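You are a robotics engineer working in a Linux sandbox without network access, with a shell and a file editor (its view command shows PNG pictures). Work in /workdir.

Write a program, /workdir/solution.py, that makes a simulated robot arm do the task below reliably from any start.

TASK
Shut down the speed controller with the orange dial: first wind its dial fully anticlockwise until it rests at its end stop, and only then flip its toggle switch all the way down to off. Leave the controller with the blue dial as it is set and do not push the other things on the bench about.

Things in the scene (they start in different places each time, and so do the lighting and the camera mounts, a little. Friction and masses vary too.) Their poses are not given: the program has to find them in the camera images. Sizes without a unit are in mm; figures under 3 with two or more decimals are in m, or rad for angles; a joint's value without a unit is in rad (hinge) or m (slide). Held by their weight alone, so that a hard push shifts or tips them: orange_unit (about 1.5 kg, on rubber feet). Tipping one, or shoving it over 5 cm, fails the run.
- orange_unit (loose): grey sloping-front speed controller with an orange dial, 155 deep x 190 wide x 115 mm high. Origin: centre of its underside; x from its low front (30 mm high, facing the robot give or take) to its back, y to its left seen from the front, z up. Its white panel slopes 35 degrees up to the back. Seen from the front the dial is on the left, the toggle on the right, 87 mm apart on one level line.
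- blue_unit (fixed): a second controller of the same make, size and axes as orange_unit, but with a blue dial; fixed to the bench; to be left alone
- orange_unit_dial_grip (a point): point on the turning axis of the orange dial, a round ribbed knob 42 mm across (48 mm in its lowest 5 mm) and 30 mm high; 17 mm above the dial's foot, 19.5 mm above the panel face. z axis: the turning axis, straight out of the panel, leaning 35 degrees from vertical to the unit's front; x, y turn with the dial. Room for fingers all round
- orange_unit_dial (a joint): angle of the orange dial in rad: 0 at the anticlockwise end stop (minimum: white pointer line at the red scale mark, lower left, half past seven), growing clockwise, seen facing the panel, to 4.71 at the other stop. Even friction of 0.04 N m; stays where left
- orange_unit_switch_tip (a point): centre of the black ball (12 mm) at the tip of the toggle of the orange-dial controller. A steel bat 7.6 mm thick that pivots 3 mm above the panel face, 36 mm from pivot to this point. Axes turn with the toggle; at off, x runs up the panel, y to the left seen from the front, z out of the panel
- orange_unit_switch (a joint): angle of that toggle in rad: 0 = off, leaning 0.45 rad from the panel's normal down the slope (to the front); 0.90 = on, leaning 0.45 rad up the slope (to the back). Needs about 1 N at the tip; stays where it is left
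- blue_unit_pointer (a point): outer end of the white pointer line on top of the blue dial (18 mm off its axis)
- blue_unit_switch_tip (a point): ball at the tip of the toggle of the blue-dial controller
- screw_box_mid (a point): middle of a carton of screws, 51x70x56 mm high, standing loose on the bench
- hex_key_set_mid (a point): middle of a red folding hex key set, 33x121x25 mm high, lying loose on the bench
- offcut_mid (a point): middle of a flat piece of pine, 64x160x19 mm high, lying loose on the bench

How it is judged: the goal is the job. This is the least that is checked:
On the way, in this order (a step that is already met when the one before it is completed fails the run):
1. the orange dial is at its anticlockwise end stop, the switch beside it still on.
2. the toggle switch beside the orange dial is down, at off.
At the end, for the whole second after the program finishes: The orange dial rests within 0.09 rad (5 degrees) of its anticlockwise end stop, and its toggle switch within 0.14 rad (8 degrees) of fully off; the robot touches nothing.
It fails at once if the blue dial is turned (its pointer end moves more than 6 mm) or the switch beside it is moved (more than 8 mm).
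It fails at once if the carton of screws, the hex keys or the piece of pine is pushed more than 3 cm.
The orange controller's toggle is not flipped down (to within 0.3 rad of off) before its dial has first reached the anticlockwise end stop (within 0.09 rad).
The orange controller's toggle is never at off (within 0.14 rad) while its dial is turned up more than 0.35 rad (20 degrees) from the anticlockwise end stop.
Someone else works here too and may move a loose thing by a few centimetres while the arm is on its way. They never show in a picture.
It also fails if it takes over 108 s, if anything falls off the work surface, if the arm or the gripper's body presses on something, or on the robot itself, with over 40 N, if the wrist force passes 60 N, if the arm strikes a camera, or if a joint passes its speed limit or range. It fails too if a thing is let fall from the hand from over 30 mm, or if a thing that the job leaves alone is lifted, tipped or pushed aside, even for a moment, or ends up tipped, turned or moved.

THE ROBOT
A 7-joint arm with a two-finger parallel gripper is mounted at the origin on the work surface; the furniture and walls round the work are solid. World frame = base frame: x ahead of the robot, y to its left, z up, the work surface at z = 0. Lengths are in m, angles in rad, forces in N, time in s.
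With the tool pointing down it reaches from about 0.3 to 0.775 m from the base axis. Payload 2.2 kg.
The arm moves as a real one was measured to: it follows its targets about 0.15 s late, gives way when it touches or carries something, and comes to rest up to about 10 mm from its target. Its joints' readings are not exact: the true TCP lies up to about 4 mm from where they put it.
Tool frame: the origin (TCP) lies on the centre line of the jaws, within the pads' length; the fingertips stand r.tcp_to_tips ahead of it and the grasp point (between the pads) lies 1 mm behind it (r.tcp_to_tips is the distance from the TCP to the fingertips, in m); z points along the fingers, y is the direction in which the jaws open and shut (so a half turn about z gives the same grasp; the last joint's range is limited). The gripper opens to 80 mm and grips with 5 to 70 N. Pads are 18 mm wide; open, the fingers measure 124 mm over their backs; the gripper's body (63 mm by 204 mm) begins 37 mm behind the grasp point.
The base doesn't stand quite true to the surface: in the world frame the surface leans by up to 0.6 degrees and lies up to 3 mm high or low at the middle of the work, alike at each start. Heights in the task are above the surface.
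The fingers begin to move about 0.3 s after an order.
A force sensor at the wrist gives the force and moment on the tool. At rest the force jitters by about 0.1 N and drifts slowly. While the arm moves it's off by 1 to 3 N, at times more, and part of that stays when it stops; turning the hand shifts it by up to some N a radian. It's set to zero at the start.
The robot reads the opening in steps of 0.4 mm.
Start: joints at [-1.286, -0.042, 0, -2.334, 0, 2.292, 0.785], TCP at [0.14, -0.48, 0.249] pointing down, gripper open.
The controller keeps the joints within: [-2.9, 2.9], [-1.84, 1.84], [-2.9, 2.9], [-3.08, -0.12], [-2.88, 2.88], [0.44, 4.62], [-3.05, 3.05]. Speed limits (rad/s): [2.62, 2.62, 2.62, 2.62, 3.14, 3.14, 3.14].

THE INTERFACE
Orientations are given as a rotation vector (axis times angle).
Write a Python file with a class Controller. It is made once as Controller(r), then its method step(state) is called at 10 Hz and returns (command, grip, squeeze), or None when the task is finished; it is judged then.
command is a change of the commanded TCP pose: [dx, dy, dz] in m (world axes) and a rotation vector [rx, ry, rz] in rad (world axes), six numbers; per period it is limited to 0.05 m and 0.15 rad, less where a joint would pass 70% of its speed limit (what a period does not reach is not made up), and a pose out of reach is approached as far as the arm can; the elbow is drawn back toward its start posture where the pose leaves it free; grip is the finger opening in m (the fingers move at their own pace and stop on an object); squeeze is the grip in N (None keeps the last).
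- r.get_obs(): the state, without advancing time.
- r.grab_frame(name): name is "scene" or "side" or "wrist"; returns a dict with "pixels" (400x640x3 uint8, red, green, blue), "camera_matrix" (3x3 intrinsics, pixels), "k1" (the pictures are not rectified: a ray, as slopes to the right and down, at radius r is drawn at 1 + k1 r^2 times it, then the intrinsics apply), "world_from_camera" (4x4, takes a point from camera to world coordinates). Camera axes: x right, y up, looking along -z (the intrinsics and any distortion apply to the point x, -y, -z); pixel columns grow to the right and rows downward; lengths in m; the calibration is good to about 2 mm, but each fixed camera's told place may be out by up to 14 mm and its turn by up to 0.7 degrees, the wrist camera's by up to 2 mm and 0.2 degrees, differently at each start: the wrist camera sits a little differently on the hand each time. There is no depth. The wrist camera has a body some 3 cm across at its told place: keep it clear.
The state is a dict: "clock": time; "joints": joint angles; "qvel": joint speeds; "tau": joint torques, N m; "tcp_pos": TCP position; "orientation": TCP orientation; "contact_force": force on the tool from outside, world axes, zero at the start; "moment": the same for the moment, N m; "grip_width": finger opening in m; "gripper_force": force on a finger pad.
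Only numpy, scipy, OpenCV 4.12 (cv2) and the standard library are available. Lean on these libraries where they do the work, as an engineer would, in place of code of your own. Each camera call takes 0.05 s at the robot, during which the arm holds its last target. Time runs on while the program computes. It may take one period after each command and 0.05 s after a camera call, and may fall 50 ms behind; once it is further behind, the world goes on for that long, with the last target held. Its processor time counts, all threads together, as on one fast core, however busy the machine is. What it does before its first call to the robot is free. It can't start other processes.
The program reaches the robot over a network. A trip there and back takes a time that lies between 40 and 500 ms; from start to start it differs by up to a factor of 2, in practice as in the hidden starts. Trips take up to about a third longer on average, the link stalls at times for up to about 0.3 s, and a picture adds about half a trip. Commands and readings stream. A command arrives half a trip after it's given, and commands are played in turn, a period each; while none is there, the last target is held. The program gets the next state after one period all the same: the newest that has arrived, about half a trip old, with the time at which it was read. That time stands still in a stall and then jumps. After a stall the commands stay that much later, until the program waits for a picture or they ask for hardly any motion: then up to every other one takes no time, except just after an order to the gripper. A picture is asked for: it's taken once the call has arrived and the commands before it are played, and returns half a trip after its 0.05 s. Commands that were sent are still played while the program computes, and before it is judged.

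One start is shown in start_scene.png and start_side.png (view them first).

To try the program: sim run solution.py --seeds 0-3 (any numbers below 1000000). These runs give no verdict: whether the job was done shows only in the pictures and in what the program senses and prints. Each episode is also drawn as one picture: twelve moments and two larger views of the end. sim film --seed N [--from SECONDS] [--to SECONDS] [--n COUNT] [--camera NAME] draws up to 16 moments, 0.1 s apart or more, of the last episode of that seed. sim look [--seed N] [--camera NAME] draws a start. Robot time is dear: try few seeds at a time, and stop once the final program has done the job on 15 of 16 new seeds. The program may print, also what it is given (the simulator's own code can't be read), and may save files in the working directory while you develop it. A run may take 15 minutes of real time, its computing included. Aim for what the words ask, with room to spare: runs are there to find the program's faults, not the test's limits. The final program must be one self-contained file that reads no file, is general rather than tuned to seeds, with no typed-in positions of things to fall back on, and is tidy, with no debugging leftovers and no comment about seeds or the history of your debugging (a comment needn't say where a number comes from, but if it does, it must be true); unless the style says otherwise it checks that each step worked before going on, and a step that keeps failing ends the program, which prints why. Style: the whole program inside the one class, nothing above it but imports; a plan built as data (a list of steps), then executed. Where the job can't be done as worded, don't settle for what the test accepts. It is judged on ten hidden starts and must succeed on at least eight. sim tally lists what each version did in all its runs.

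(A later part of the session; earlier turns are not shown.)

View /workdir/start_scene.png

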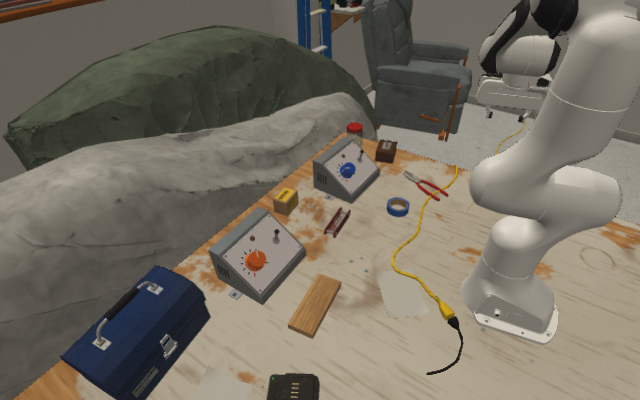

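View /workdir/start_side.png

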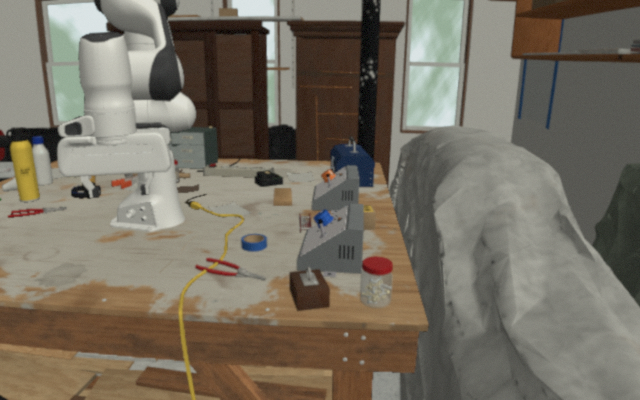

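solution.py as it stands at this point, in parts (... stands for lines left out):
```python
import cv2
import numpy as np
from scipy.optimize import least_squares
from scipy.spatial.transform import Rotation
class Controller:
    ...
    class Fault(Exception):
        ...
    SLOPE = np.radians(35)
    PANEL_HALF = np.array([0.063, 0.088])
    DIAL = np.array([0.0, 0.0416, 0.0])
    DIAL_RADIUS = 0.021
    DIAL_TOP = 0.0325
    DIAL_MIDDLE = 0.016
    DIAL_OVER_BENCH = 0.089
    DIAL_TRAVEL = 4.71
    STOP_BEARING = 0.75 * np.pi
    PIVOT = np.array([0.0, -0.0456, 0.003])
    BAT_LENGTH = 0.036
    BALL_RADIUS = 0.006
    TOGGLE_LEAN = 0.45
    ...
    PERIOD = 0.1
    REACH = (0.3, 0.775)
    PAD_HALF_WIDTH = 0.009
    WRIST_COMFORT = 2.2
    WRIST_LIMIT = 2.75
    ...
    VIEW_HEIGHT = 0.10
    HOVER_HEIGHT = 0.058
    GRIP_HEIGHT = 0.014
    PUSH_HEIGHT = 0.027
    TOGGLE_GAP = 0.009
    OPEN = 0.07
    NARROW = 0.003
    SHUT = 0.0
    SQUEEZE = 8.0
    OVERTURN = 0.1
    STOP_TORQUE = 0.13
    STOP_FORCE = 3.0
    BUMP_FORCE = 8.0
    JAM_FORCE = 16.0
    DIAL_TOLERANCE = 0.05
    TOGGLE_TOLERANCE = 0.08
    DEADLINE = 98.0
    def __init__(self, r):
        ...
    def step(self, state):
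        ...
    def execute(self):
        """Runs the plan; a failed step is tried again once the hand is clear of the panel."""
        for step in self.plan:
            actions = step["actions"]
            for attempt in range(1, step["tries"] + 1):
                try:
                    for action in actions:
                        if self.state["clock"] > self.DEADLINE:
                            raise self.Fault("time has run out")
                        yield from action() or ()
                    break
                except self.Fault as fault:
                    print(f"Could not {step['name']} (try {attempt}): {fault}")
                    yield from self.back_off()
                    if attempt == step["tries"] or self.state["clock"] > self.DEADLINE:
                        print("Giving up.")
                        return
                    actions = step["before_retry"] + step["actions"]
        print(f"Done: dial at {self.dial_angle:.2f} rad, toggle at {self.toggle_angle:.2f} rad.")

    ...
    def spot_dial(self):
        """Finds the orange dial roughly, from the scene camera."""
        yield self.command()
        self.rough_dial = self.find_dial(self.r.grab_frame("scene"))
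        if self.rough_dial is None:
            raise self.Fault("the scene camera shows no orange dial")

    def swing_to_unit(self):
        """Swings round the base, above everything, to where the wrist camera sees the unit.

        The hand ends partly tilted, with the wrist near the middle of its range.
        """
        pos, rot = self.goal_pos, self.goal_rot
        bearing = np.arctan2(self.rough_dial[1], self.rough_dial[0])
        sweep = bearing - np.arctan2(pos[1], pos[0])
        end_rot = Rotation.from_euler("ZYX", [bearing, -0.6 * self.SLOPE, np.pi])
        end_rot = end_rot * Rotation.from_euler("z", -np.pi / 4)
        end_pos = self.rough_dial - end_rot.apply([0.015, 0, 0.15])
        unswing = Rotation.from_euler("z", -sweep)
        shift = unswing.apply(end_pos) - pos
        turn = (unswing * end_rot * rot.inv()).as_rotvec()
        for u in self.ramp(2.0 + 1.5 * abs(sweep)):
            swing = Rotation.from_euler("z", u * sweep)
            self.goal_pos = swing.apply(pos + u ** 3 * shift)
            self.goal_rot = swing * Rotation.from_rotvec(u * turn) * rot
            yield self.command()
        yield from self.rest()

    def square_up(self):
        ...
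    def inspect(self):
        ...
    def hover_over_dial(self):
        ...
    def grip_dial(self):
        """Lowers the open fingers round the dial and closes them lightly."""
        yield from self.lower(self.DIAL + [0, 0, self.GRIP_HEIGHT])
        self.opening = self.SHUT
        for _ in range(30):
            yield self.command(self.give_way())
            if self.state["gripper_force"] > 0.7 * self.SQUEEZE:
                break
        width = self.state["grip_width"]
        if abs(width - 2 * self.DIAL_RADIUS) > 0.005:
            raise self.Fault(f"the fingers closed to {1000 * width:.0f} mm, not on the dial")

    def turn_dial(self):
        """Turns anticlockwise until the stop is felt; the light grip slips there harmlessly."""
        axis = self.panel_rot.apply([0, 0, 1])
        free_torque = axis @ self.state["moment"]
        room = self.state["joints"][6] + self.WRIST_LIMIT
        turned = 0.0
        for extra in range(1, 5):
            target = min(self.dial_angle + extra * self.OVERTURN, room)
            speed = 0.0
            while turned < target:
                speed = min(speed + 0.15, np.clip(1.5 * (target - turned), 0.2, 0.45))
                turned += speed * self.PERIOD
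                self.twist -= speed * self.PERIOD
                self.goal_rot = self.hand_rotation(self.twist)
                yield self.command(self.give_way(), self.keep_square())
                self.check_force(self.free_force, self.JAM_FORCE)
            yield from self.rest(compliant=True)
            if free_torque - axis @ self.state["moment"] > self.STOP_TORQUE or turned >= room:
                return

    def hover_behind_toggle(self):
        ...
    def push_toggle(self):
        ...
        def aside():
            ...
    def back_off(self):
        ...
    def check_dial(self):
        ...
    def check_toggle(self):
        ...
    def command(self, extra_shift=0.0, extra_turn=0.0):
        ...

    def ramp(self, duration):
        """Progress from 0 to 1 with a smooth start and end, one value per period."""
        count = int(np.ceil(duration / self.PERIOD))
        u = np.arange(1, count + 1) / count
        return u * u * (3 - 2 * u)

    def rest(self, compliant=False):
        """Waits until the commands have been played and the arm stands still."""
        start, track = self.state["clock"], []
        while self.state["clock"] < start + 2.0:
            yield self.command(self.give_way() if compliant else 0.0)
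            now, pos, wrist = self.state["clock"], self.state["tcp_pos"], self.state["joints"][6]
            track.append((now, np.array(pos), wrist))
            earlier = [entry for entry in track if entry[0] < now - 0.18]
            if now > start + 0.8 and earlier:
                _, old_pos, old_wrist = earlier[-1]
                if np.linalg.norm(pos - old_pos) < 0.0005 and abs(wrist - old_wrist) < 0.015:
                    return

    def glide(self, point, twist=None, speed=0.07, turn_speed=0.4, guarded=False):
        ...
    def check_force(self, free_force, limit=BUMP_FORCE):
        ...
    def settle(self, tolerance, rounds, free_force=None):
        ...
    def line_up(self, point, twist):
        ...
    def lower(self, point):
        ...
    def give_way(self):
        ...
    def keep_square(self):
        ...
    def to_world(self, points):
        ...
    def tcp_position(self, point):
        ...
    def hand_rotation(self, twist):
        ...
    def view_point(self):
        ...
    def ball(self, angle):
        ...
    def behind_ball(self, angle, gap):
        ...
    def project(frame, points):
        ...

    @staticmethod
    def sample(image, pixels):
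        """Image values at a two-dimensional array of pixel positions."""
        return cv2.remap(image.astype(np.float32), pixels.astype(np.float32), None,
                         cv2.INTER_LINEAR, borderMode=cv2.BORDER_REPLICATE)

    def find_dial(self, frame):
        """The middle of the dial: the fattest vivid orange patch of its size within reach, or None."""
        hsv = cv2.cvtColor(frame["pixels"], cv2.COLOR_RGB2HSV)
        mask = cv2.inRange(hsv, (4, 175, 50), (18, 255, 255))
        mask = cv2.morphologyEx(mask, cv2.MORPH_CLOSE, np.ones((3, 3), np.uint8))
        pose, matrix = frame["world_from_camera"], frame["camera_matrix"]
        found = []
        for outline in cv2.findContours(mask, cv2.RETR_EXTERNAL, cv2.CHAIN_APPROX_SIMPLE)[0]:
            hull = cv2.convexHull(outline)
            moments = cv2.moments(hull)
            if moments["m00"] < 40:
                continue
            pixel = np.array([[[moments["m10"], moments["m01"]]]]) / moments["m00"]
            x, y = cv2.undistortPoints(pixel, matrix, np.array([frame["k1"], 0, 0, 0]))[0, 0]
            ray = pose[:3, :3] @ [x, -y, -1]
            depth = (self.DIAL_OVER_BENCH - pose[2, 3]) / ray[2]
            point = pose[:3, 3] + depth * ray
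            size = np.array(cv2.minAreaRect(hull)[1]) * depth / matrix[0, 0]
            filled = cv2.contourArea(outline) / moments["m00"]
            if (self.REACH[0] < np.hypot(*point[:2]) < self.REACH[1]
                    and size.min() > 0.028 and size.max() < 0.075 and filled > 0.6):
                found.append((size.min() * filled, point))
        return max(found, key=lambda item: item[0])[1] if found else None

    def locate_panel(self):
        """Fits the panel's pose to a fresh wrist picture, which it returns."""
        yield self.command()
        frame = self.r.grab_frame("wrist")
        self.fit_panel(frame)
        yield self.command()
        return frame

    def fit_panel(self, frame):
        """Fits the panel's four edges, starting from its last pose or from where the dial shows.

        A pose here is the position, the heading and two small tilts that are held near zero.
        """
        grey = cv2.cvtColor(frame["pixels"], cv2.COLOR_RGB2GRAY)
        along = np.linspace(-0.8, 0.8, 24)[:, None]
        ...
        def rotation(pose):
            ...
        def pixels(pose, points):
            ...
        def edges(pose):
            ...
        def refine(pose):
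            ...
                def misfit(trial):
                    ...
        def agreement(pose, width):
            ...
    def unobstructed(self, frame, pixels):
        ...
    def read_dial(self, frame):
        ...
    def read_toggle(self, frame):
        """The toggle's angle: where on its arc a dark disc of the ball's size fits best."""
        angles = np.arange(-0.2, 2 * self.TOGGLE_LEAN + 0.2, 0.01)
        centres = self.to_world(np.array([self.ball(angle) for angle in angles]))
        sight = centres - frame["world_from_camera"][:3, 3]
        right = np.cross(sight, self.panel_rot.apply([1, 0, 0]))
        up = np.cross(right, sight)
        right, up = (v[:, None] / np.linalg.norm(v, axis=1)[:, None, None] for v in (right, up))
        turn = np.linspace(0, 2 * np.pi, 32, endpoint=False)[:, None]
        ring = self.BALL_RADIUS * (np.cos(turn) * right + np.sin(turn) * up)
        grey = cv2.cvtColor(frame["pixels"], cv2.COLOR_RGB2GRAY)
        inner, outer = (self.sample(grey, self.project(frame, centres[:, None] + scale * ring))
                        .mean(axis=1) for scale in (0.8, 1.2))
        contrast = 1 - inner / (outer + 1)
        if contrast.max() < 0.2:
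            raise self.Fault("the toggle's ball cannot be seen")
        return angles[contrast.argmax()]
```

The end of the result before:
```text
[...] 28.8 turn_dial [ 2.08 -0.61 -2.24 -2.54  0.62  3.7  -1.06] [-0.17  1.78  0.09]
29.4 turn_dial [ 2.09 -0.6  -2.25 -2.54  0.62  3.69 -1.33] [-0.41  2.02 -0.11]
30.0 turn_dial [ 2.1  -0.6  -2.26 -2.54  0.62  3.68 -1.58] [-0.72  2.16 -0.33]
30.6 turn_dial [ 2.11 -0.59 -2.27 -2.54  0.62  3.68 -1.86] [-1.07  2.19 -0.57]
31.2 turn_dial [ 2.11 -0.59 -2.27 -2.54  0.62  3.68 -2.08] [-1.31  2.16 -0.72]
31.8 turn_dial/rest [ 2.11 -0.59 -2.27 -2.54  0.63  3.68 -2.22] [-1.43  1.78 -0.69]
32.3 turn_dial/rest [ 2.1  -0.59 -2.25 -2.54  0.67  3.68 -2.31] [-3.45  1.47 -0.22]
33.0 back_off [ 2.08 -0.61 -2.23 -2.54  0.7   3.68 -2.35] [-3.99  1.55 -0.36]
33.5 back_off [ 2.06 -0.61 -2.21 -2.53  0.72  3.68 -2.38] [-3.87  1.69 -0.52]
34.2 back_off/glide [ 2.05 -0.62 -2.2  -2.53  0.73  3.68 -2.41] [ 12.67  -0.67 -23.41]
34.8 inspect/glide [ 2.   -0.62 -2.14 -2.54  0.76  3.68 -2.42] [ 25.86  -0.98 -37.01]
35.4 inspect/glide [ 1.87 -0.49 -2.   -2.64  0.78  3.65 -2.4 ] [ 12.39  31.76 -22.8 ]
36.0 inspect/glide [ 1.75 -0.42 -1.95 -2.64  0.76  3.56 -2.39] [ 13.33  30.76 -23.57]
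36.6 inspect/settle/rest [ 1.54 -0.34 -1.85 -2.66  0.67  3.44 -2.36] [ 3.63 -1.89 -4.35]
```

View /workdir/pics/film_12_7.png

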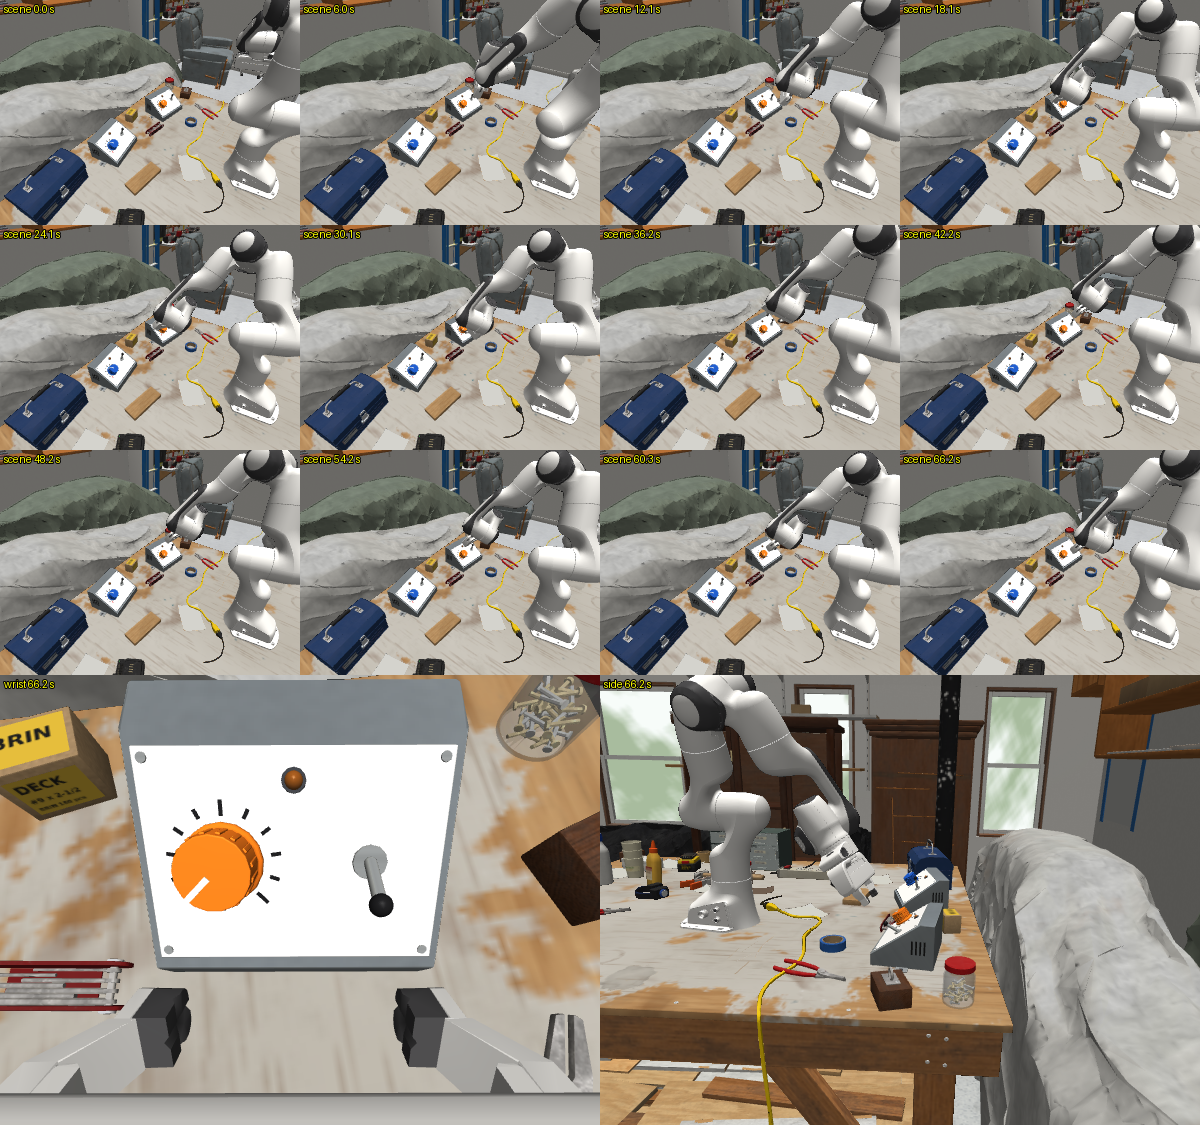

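```bash
cd /workdir; cat > edit.py <<'E'
s=open('solution.py').read()
def rep(a,b):
    global s
    assert s.count(a)==1,a
    s=s.replace(a,b)
rep('''            yield from self.rest(compliant=True)
            if free_torque - axis @ self.state["moment"] > self.STOP_TORQUE or turned >= room:
                return
''','''            for _ in range(12):
                if free_torque - axis @ self.state["moment"] > self.STOP_TORQUE:
                    return
                yield self.command(self.give_way())
            if turned >= room:
                return
''')
rep("def rest(self, compliant=False):","def rest(self):")
rep("self.command(self.give_way() if compliant else 0.0)","self.command()")
rep('''                yield self.command()
                if self.state["grip_width"] > self.OPEN - 0.005:''','''                yield self.command(self.give_way())
                if self.state["grip_width"] > self.OPEN - 0.005:''')
rep("dial at {self.dial_angle:.2f} rad, toggle at {self.toggle_angle:.2f} rad.","dial at {self.dial_angle:.3f} rad, toggle at {self.toggle_angle:.2f} rad.")
open('solution.py','w').write(s)
E
python3 edit.py; awk 'length>100' solution.py; sim run solution.py --seeds 100-105
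cat > ends.py <<'E'
import sys,glob,cv2,numpy as np,os
im=[]
for s in range(int(sys.argv[1]),int(sys.argv[2])+1):
    f=cv2.imread(max(glob.glob(f'pics/film_*_{s}.png'),key=os.path.getmtime))
    im.append(np.hstack([np.vstack([f[:225,:300],f[450:675,900:]]),f[675:,:600]]))
im+=[im[0]*0]*(len(im)%2)
cv2.imwrite('m.png',np.vstack([np.hstack(im[i:i+2]) for i in range(0,len(im),2)]))
E
python3 ends.py 100 105
```

View /workdir/m.png

```text
        """The middle of the dial: the fattest vivid orange patch of its size within reach, or None."""
        if np.sum(fitted.reshape(4, -1).sum(axis=1) >= 5) < 3 or fitted.sum() < 0.65 * visible.sum():
seed 100: ran (55.65 s)
  peaks (forces smoothed over 0.04 s; joint_speed as a share of its limit): {'wrist_N': 7.2, 'joint_speed': 0.22}
  printed:
    Done: dial at -0.000 rad, toggle at -0.01 rad.
seed 101: ran (53.34 s)
  peaks (forces smoothed over 0.04 s; joint_speed as a share of its limit): {'wrist_N': 4.89, 'joint_speed': 0.4}
  printed:
    Done: dial at 0.007 rad, toggle at -0.01 rad.
seed 102: ran (54.63 s)
  peaks (forces smoothed over 0.04 s; joint_speed as a share of its limit): {'wrist_N': 8.42, 'joint_speed': 0.31}
  printed:
    Done: dial at 0.013 rad, toggle at -0.01 rad.
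seed 103: ran (63.18 s)
  peaks (forces smoothed over 0.04 s; joint_speed as a share of its limit): {'wrist_N': 6.57, 'joint_speed': 0.38}
  printed:
    Done: dial at -0.007 rad, toggle at -0.03 rad.
seed 104: ran (54.71 s)
  peaks (forces smoothed over 0.04 s; joint_speed as a share of its limit): {'wrist_N': 5.87, 'joint_speed': 0.31}
  printed:
    Done: dial at 0.000 rad, toggle at -0.01 rad.
seed 105: ran (53.56 s)
  peaks (forces smoothed over 0.04 s; joint_speed as a share of its limit): {'wrist_N': 7.62, 'joint_speed': 0.27}
  printed:
    Done: dial at 0.000 rad, toggle at -0.01 rad.
seed 100 drawn, picture: /workdir/pics/film_18_100.png
seed 101 drawn, picture: /workdir/pics/film_18_101.png
seed 102 drawn, picture: /workdir/pics/film_18_102.png
seed 103 drawn, picture: /workdir/pics/film_18_103.png
seed 104 drawn, picture: /workdir/pics/film_18_104.png
seed 105 drawn, picture: /workdir/pics/film_18_105.png
6 run
```

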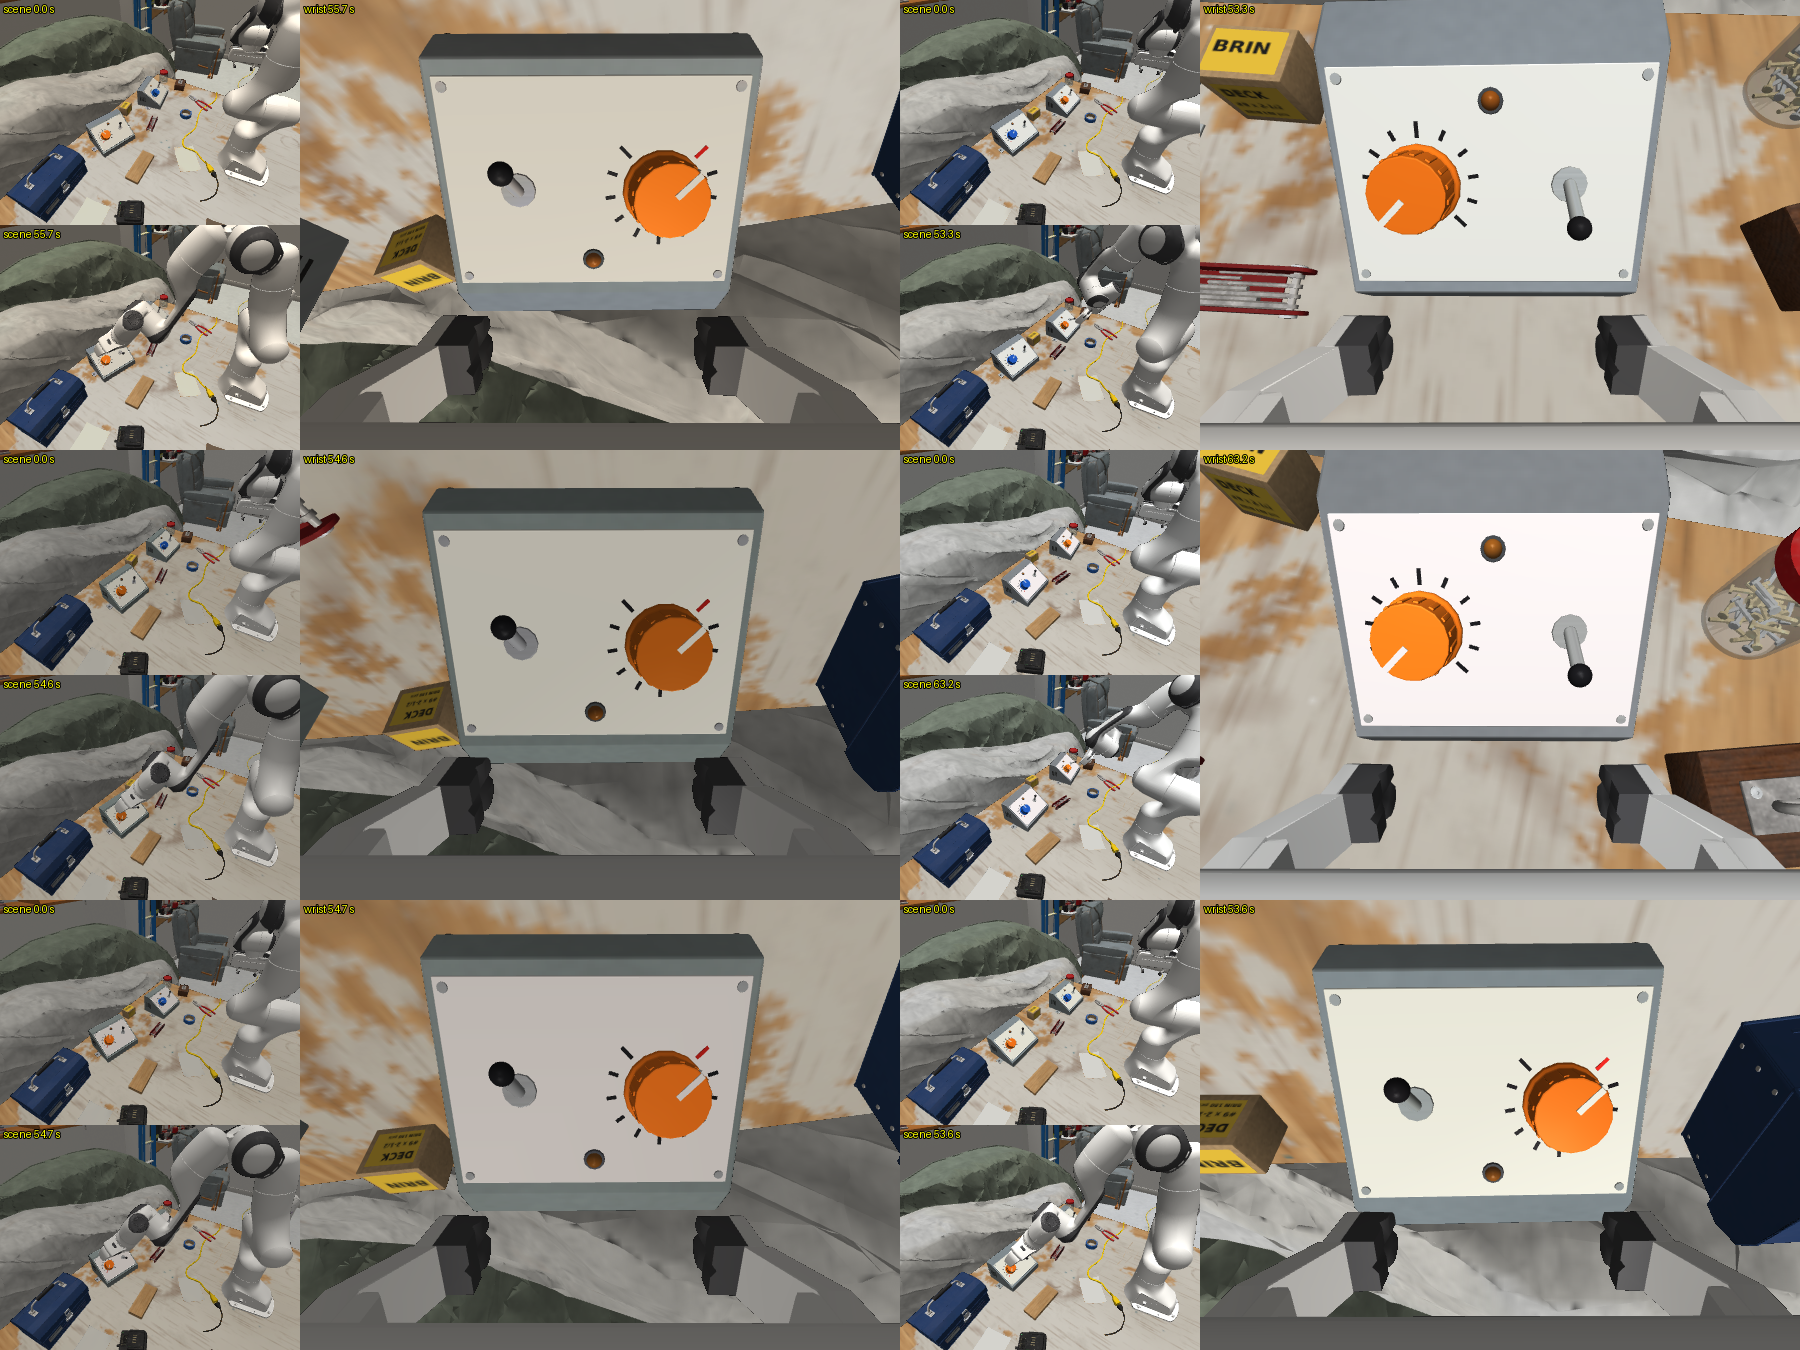

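```bash
cd /workdir; sim run solution.py --seeds 106-110 | grep -v drawn;  sim run solution.py --seeds 111-115 | grep -v drawn; python3 ends.py 106 111; cp m.png m0.png; python3 ends.py 112 115
```

View /workdir/m0.png

View /workdir/m.png

```text
seed 106: ran (64.18 s)
  peaks (forces smoothed over 0.04 s; joint_speed as a share of its limit): {'wrist_N': 5.7, 'joint_speed': 0.38}
  printed:
    Done: dial at -0.002 rad, toggle at -0.01 rad.
seed 107: ran (58.58 s)
  peaks (forces smoothed over 0.04 s; joint_speed as a share of its limit): {'wrist_N': 9.51, 'joint_speed': 0.36}
  printed:
    Done: dial at 0.003 rad, toggle at -0.01 rad.
seed 108: ran (59.29 s)
  peaks (forces smoothed over 0.04 s; joint_speed as a share of its limit): {'wrist_N': 4.25, 'joint_speed': 0.3}
  printed:
    Done: dial at -0.002 rad, toggle at -0.01 rad.
seed 109: ran (65.91 s)
  peaks (forces smoothed over 0.04 s; joint_speed as a share of its limit): {'wrist_N': 7.16, 'joint_speed': 0.43}
  printed:
    Done: dial at 0.002 rad, toggle at -0.01 rad.
seed 110: ran (61.04 s)
  peaks (forces smoothed over 0.04 s; joint_speed as a share of its limit): {'wrist_N': 7.59, 'joint_speed': 0.4}
  printed:
    Done: dial at 0.004 rad, toggle at -0.01 rad.
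5 run
seed 111: ran (59.31 s)
  peaks (forces smoothed over 0.04 s; joint_speed as a share of its limit): {'wrist_N': 8.93, 'joint_speed': 0.61}
  printed:
    Done: dial at -0.004 rad, toggle at 0.01 rad.
seed 112: ran (3.78 s)
  peaks (forces smoothed over 0.04 s; joint_speed as a share of its limit): {'wrist_N': 0.14, 'joint_speed': 0.0}
  printed:
    Could not find the orange controller (try 1): the scene camera shows no orange dial
    Could not find the orange controller (try 2): the scene camera shows no orange dial
    Could not find the orange controller (try 3): the scene camera shows no orange dial
    Giving up.
seed 113: ran (57.38 s)
  peaks (forces smoothed over 0.04 s; joint_speed as a share of its limit): {'wrist_N': 6.69, 'joint_speed': 0.59}
  printed:
    Done: dial at -0.001 rad, toggle at -0.01 rad.
seed 114: ran (53.0 s)
  peaks (forces smoothed over 0.04 s; joint_speed as a share of its limit): {'wrist_N': 4.91, 'joint_speed': 0.37}
  printed:
    Done: dial at -0.004 rad, toggle at -0.01 rad.
seed 115: ran (59.28 s)
  peaks (forces smoothed over 0.04 s; joint_speed as a share of its limit): {'wrist_N': 12.83, 'joint_speed': 0.38}
  printed:
    Done: dial at -0.005 rad, toggle at -0.01 rad.
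5 run
```

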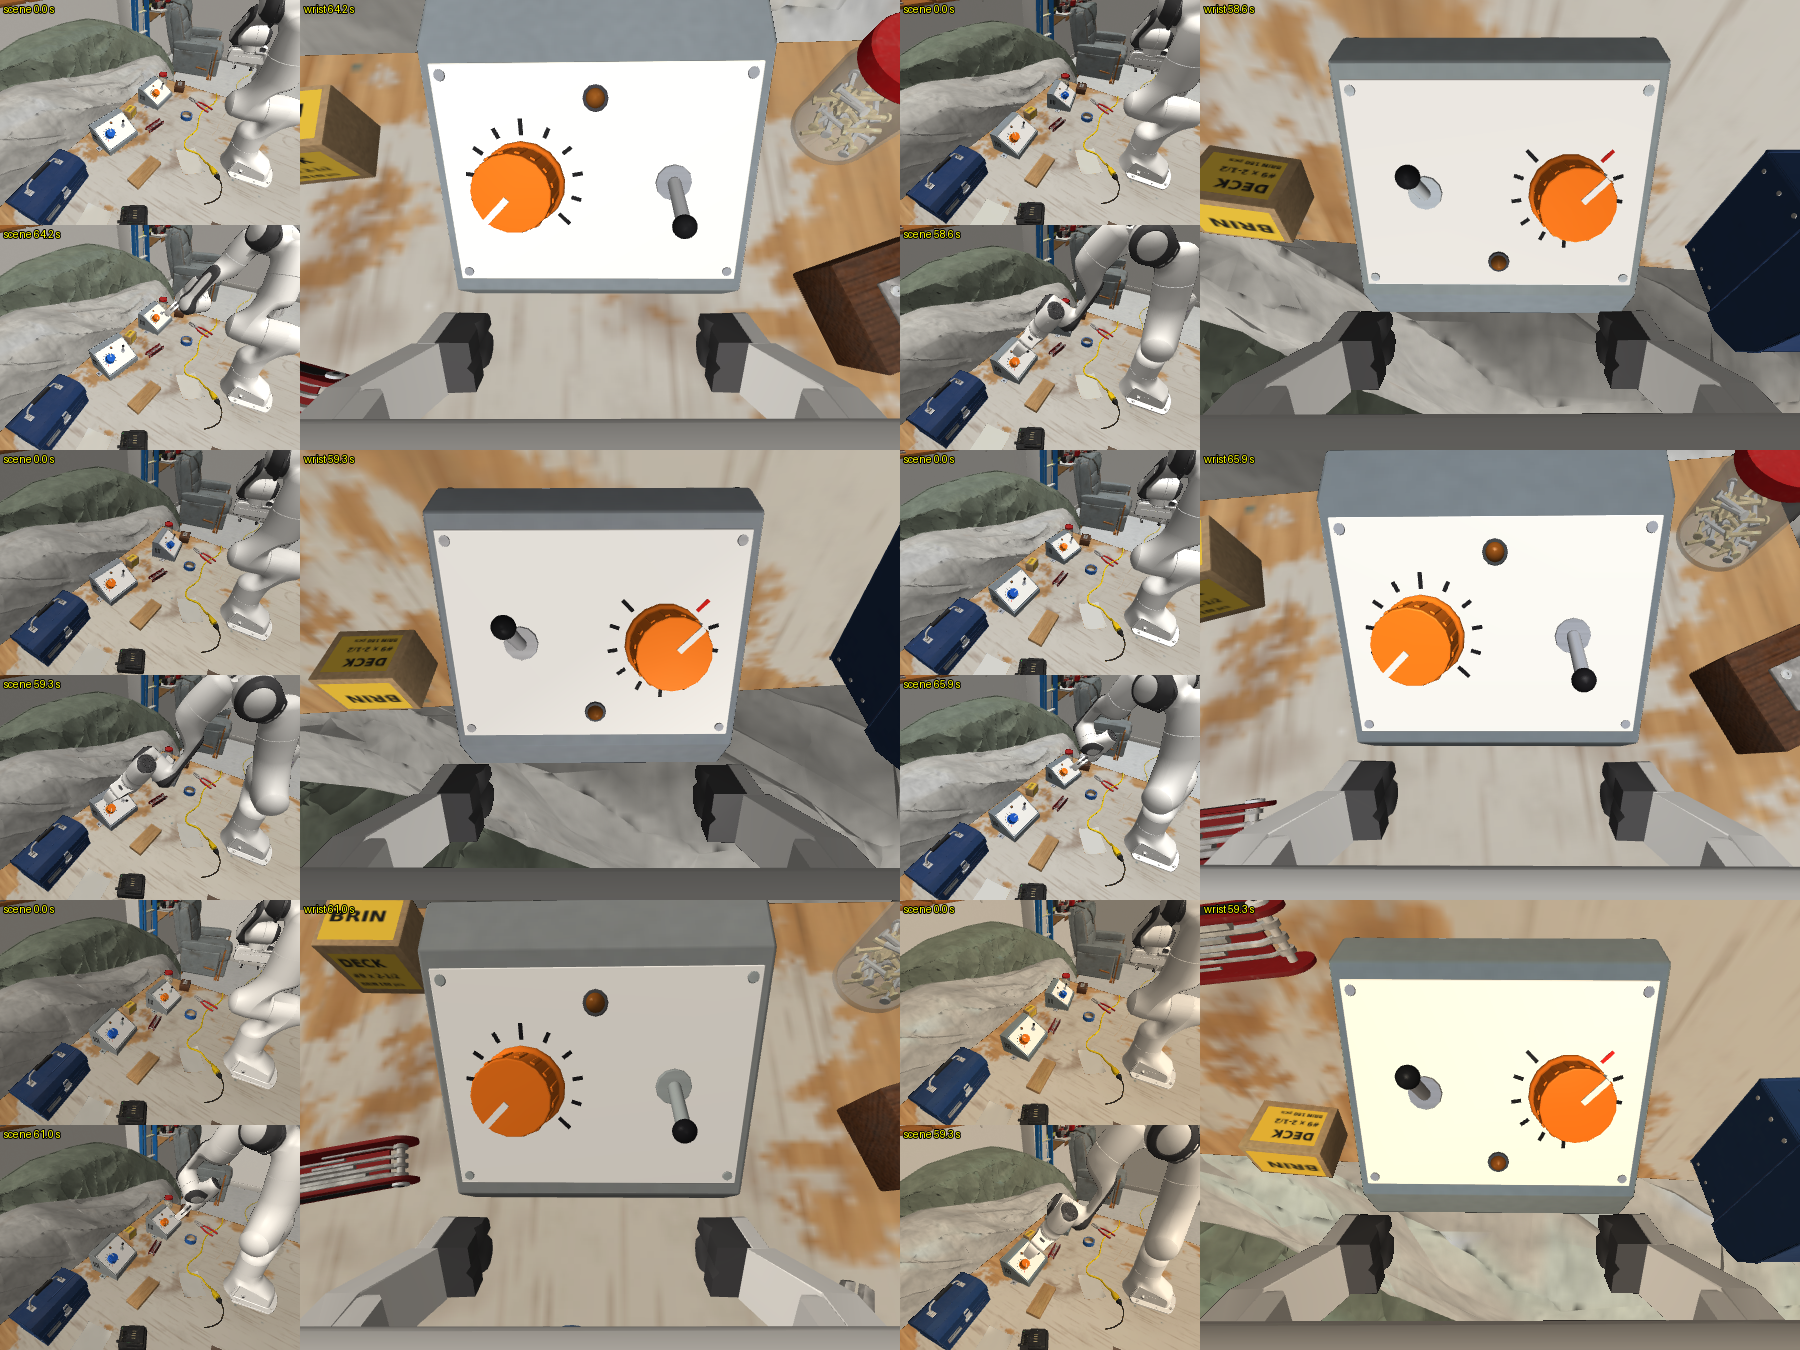

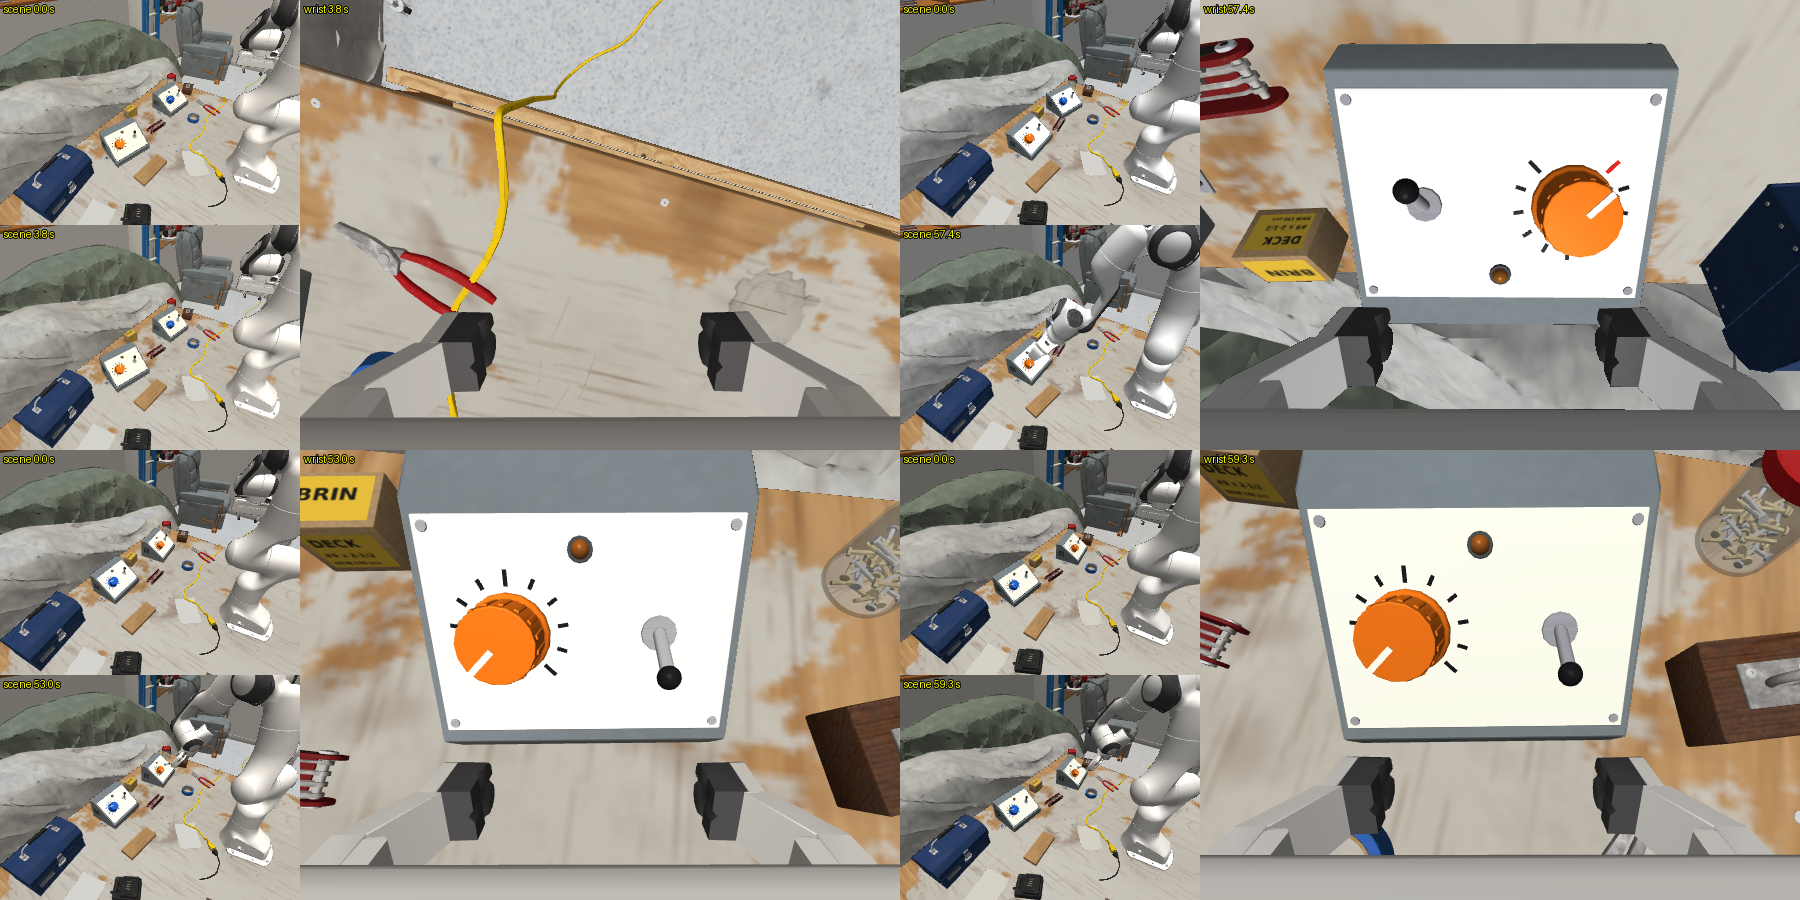

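```bash
cd /workdir; mkdir -p looks; for s in 112 $(seq 200 259); do f=$(sim look --seed $s --camera scene | awk '{print $2}'); mv $f looks/$s.png; done
cat > v1.py <<'E'
import cv2,numpy as np,pickle,glob
from solution import Controller
np.set_printoptions(precision=3,suppress=True,linewidth=200)
o=pickle.load(open(glob.glob('d/p0*')[0],'rb'));f=o['scene']
c=Controller.__new__(Controller);T=[]
for fn in sorted(glob.glob('looks/*.png')):
    f['pixels']=cv2.imread(fn)[...,::-1].copy();p=c.find_dial(f)
    h=cv2.cvtColor(f['pixels'],cv2.COLOR_RGB2HSV)
    if p is None: print(fn,None);T.append(cv2.resize(f['pixels'][120:300,200:420,::-1],None,fx=3,fy=3,interpolation=0))
    else:
        u=c.project(f,p).round().astype(int);print(fn,p[:2],np.median(h[u[1]-4:u[1]+5,u[0]-4:u[0]+5].reshape(-1,3),0))
if T: cv2.imwrite('m.png',np.hstack(T[:3]))
E
python3 v1.py
```

View /workdir/m.png

```text
looks/112.png None
looks/200.png [0.548 0.287] [ 12. 226. 208.]
looks/201.png [0.577 0.265] [ 11. 228. 181.]
looks/202.png [0.519 0.286] [ 11. 229. 157.]
looks/203.png [0.568 0.293] [ 11. 228. 169.]
looks/204.png [0.539 0.293] [ 12. 223. 191.]
looks/205.png [0.564 0.257] [ 11. 227. 178.]
looks/206.png [0.586 0.268] [  9. 211. 146.]
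looks/207.png [0.499 0.275] [ 11. 225. 176.]
looks/208.png [0.564 0.292] [ 10. 208. 158.]
looks/209.png [ 0.539 -0.078] [ 11. 228. 155.]
looks/210.png [ 0.515 -0.131] [ 11. 230. 129.]
looks/211.png [0.536 0.276] [ 10. 203. 151.]
looks/212.png [ 0.533 -0.161] [ 11. 198. 105.]
looks/213.png [ 0.508 -0.087] [ 11. 228. 171.]
looks/214.png [0.487 0.264] [ 12. 229. 184.]
looks/215.png [0.55  0.242] [ 10. 230. 156.]
looks/216.png [0.567 0.301] [ 11. 229. 191.]
looks/217.png [0.558 0.295] [ 11. 229. 166.]
looks/218.png [0.585 0.298] [ 11. 228. 153.]
looks/219.png [ 0.507 -0.112] [  9. 191. 121.]
looks/220.png [ 0.515 -0.12 ] [ 11. 226. 151.]
looks/221.png [0.535 0.276] [ 11. 230. 163.]
looks/222.png [ 0.536 -0.152] [ 11. 229. 142.]
looks/223.png [ 0.536 -0.134] [ 11. 227. 146.]
looks/224.png [ 0.565 -0.091] [ 11. 231. 150.]
looks/225.png [0.544 0.261] [ 11. 227. 193.]
looks/226.png [0.551 0.306] [ 12. 227. 183.]
looks/227.png [ 0.56 -0.17] [ 11. 227. 141.]
looks/228.png [0.542 0.282] [ 10. 211. 151.]
looks/229.png [0.555 0.314] [ 10. 203. 168.]
looks/230.png [ 0.476 -0.088] [ 10. 191. 103.]
looks/231.png [ 0.542 -0.121] [ 11. 225. 183.]
looks/232.png [ 0.545 -0.097] [  9. 192. 152.]
looks/233.png [ 0.525 -0.097] [ 11. 183. 123.]
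looks/234.png [0.569 0.302] [ 11. 222. 186.]
looks/235.png [ 0.573 -0.14 ] [ 10. 211. 168.]
looks/236.png [ 0.502 -0.124] [ 11. 230. 125.]
looks/237.png [0.517 0.271] [ 11. 230. 158.]
looks/238.png [0.534 0.284] [ 11. 211. 164.]
looks/239.png [0.49  0.271] [ 11. 228. 205.]
looks/240.png [ 0.525 -0.133] [ 11. 226. 167.]
looks/241.png [ 0.517 -0.123] [ 10. 204. 161.]
looks/242.png [ 0.542 -0.128] [ 12. 229. 173.]
looks/243.png [ 0.495 -0.157] [ 11. 197. 154.]
looks/244.png [ 0.511 -0.187] [ 10. 203. 140.]
looks/245.png [ 0.547 -0.106] [ 14. 226. 186.]
looks/246.png [0.493 0.254] [ 11. 228. 169.]
looks/247.png None
looks/248.png [0.531 0.286] [ 11. 222. 177.]
looks/249.png [ 0.562 -0.072] [ 11. 211. 172.]
looks/250.png [0.502 0.293] [ 10. 221. 180.]
looks/251.png [0.529 0.291] [ 10. 205. 180.]
looks/252.png [0.519 0.3  ] [ 10. 203. 196.]
looks/253.png None
looks/254.png [ 0.548 -0.079] [ 10. 199. 184.]
looks/255.png [ 0.52  -0.121] [ 12. 227. 163.]
looks/256.png [0.544 0.29 ] [ 10. 207. 176.]
looks/257.png [ 0.558 -0.122] [ 11. 226.  99.]
looks/258.png [ 0.579 -0.104] [ 11. 206. 162.]
looks/259.png [0.515 0.295] [ 10. 230. 167.]
```

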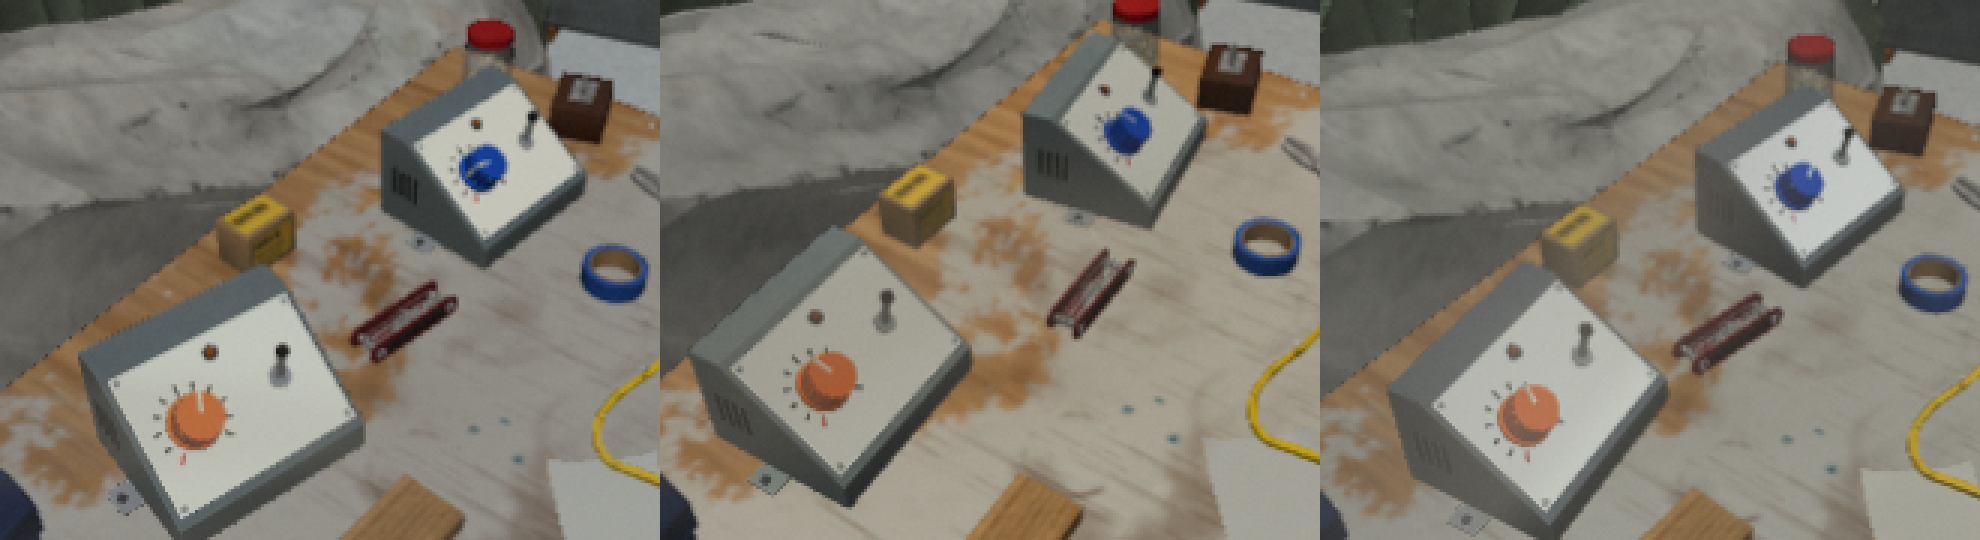

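```bash
cd /workdir; cp solution.py sol_prev.py; cat > edit.py <<'E'
s=open('solution.py').read()
a=s.index('    def find_dial(');b=s.index('    def locate_panel')
s=s[:a]+'''    def find_dial(self, frame):
        """The middle of the dial, or None. Glare pales it, so ever paler oranges are tried."""
        hsv = cv2.cvtColor(frame["pixels"], cv2.COLOR_RGB2HSV)
        for saturation in (175, 150, 125, 100, 80):
            mask = cv2.inRange(hsv, (4, saturation, 50), (18, 255, 255))
            mask = cv2.morphologyEx(mask, cv2.MORPH_CLOSE, np.ones((3, 3), np.uint8))
            found = list(self.dial_like_patches(frame, mask))
            if found:
                return max(found, key=lambda item: item[0])[1]
        return None

    def dial_like_patches(self, frame, mask):
        """Yields redness and place of each compact patch within reach that is the dial's size."""
        pose, matrix = frame["world_from_camera"], frame["camera_matrix"]
        for outline in cv2.findContours(mask, cv2.RETR_EXTERNAL, cv2.CHAIN_APPROX_SIMPLE)[0]:
            hull = cv2.convexHull(outline)
            moments = cv2.moments(hull)
            if moments["m00"] < 40 or cv2.contourArea(outline) < 0.7 * moments["m00"]:
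                continue
            pixel = np.array([[[moments["m10"], moments["m01"]]]]) / moments["m00"]
            x, y = cv2.undistortPoints(pixel, matrix, np.array([frame["k1"], 0, 0, 0]))[0, 0]
            ray = pose[:3, :3] @ [x, -y, -1]
            depth = (self.DIAL_OVER_BENCH - pose[2, 3]) / ray[2]
            point = pose[:3, 3] + depth * ray
            size = np.array(cv2.minAreaRect(hull)[1]) * depth / matrix[0, 0]
            if not (self.REACH[0] < np.hypot(*point[:2]) < self.REACH[1]
                    and size.min() > 0.028 and size.max() < 0.075):
                continue
            patch = cv2.fillConvexPoly(np.zeros_like(mask), hull, 255) & mask
            red, green, blue, _ = cv2.mean(frame["pixels"], patch)
            if red - green > 0.5 * (red - blue):
                yield red - green, point

'''+s[b:]
s=s.replace('''        if np.sum(fitted.reshape(4, -1).sum(axis=1) >= 5) < 3 or fitted.sum() < 0.65 * visible.sum():''','''        sides_fitted = np.sum(fitted.reshape(4, -1).sum(axis=1) >= 5)
        if sides_fitted < 3 or fitted.sum() < 0.65 * visible.sum():''')
open('solution.py','w').write(s)
E
python3 edit.py; cat > v2.py <<'E'
import cv2,numpy as np,pickle,glob
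from solution import Controller
import sol_prev
np.set_printoptions(precision=3,suppress=True,linewidth=200)
o=pickle.load(open(glob.glob('d/p0*')[0],'rb'));f=o['scene']
c=Controller.__new__(Controller);c0=sol_prev.Controller.__new__(sol_prev.Controller)
def haze(im,h,t=(1,1,1)): return np.clip(im*(1-h)*np.array(t)+200*h,0,255).astype('u1')
V=[(0,(1,1,1)),(.1,(1,1,1)),(.2,(1,1,1)),(.3,(1,1,1)),(0,(1.06,1,.88)),(.15,(1.06,1,.88)),(0,(.92,1,1.08))]
bad={v:[] for v in V}
for fn in sorted(glob.glob('looks/*.png')):
    im=cv2.imread(fn)[...,::-1].copy();f['pixels']=im;ref=c0.find_dial(f)
    if ref is None: ref=c.find_dial(f);print(fn,ref,c.project(f,ref))
    for v in V:
        f['pixels']=haze(im,*v);p=c.find_dial(f)
        if p is None or np.linalg.norm(p-ref)>.02: bad[v].append((fn[6:9],p))
for v in V: print(v,bad[v])
class r: tcp_to_tips=.008
c.r=r
for v in V:
  n=fail=0;worst=np.zeros(3)
  for fn in sorted(glob.glob('d/run_*'))[1:]:
    L,F=pickle.load(open(fn,'rb'))
    for f in (F[0],F[1],F[-1]):
        c.state=f['obs'];res=[];n+=1
        try:
            for vv in (V[0],v):
                g=dict(f,pixels=haze(f['pixels'],*vv));c.panel_pos=None;c.fit_panel(g);res.append((c.panel_pos,c.read_dial(g),c.read_toggle(g)))
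            worst=np.maximum(worst,[np.linalg.norm(res[0][0]-res[1][0])*1e3,abs(res[0][1]-res[1][1]),abs(res[0][2]-res[1][2])])
        except c.Fault as e: fail+=1;print('  ',fn,e)
  print('wrist',v,n,fail,worst)
E
python3 v2.py
```

```text
looks/112.png [0.494 0.301 0.089] [264.663 259.721]
looks/247.png [0.542 0.285 0.089] [254.943 246.723]
looks/253.png [0.49  0.291 0.089] [269.063 257.976]
(0, (1, 1, 1)) []
(0.1, (1, 1, 1)) []
(0.2, (1, 1, 1)) []
(0.3, (1, 1, 1)) [('253', None)]
(0, (1.06, 1, 0.88)) []
(0.15, (1.06, 1, 0.88)) []
(0, (0.92, 1, 1.08)) []
wrist (0, (1, 1, 1)) 24 0 [0. 0. 0.]
   d/run_17992241742.pkl the toggle's ball cannot be seen
wrist (0.1, (1, 1, 1)) 24 1 [0.041 0.013 0.01 ]
   d/run_17992241742.pkl the toggle's ball cannot be seen
wrist (0.2, (1, 1, 1)) 24 1 [8.583 3.22  0.24 ]
   d/run_17992241742.pkl the toggle's ball cannot be seen
   d/run_17992241742.pkl the toggle's ball cannot be seen
wrist (0.3, (1, 1, 1)) 24 2 [0.066 0.018 0.01 ]
wrist (0, (1.06, 1, 0.88)) 24 0 [0.088 0.004 0.01 ]
   d/run_17992241742.pkl the toggle's ball cannot be seen
wrist (0.15, (1.06, 1, 0.88)) 24 1 [0.107 0.006 0.01 ]
   d/run_17992241756.pkl the wrist camera shows no orange dial
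   d/run_17992242233.pkl the wrist camera shows no orange dial
   d/run_17992242869.pkl the wrist camera shows no orange dial
   d/run_17992242869.pkl the wrist camera shows no orange dial
   d/run_17992242869.pkl the wrist camera shows no orange dial
   d/run_17992242879.pkl the wrist camera shows no orange dial
wrist (0, (0.92, 1, 1.08)) 24 6 [0.081 0.002 0.01 ]
```

```bash
cd /workdir; cat > edit.py <<'E'
s=open('solution.py').read()
def rep(a,b):
    global s
    assert s.count(a)==1,a
    s=s.replace(a,b)
rep('''        """The middle of the dial, or None. Glare pales it, so ever paler oranges are tried."""
''','''        """The middle of the dial, or None: the reddest orange patch of its size.

        Glare pales the dial, so the picture is cut at several saturations.
        """
''')
rep('''        for saturation in (175''','''        found = []
        for saturation in (175''')
rep('''            found = list(self.dial_like_patches(frame, mask))
            if found:
                return max(found, key=lambda item: item[0])[1]
        return None
''','''            found += self.dial_like_patches(frame, mask)
        return max(found, key=lambda item: item[0])[1] if found else None
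''')
rep('''            red, green, blue, _ = cv2.mean(frame["pixels"], patch)
            if red - green > 0.5 * (red - blue):
                yield red - green, point
''','''            red, green = cv2.mean(frame["pixels"], patch)[:2]
            yield red - green, point
''')
rep("contrast.max() < 0.2","contrast.max() < 0.08")
open('solution.py','w').write(s)
E
python3 edit.py; sed -i 's/(0,(.92,1,1.08))\]/(0,(.92,1,1.08)),(0,(1.5,1.5,1.5)),(0,(.5,.5,.5))]/' v2.py
sed -i "s/^            worst=/            if np.linalg.norm(res[0][0]-res[1][0])>.001: print('   BAD',fn,res,c.find_dial(g),c.find_dial(f));cv2.imwrite('m.png',g['pixels'][...,::-1])\n            worst=/" v2.py; python3 v2.py
```

```text
looks/112.png [0.494 0.301 0.089] [264.663 259.721]
looks/247.png [0.542 0.285 0.089] [254.943 246.723]
looks/253.png [0.49  0.291 0.089] [269.063 257.976]
(0, (1, 1, 1)) []
(0.1, (1, 1, 1)) []
(0.2, (1, 1, 1)) []
(0.3, (1, 1, 1)) [('253', None)]
(0, (1.06, 1, 0.88)) []
(0.15, (1.06, 1, 0.88)) []
(0, (0.92, 1, 1.08)) []
(0, (1.5, 1.5, 1.5)) []
(0, (0.5, 0.5, 0.5)) [('212', array([ 0.281, -0.326,  0.089])), ('224', array([ 0.524, -0.235,  0.089])), ('233', array([ 0.558, -0.262,  0.089])), ('236', array([0.641, 0.343, 0.089])), ('257', array([0.553, 0.425, 0.089]))]
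wrist (0, (1, 1, 1)) 24 0 [0. 0. 0.]
wrist (0.1, (1, 1, 1)) 24 0 [0.041 0.013 0.01 ]
   BAD d/run_17992241742.pkl [(array([ 0.515, -0.22 ,  0.08 ]), np.float64(1.6437892288824947), np.float64(0.850000000000001)), (array([ 0.508, -0.222,  0.075]), np.float64(4.863653731653596), np.float64(1.0900000000000012))] [ 0.486 -0.179  0.089] [ 0.496 -0.181  0.089]
wrist (0.2, (1, 1, 1)) 24 0 [8.583 3.22  0.24 ]
wrist (0.3, (1, 1, 1)) 24 0 [0.066 0.018 0.01 ]
wrist (0, (1.06, 1, 0.88)) 24 0 [0.088 0.004 0.01 ]
wrist (0.15, (1.06, 1, 0.88)) 24 0 [0.107 0.006 0.01 ]
wrist (0, (0.92, 1, 1.08)) 24 0 [0.081 0.006 0.01 ]
wrist (0, (1.5, 1.5, 1.5)) 24 0 [0.164 0.016 0.01 ]
wrist (0, (0.5, 0.5, 0.5)) 24 0 [0.114 0.018 0.   ]
```

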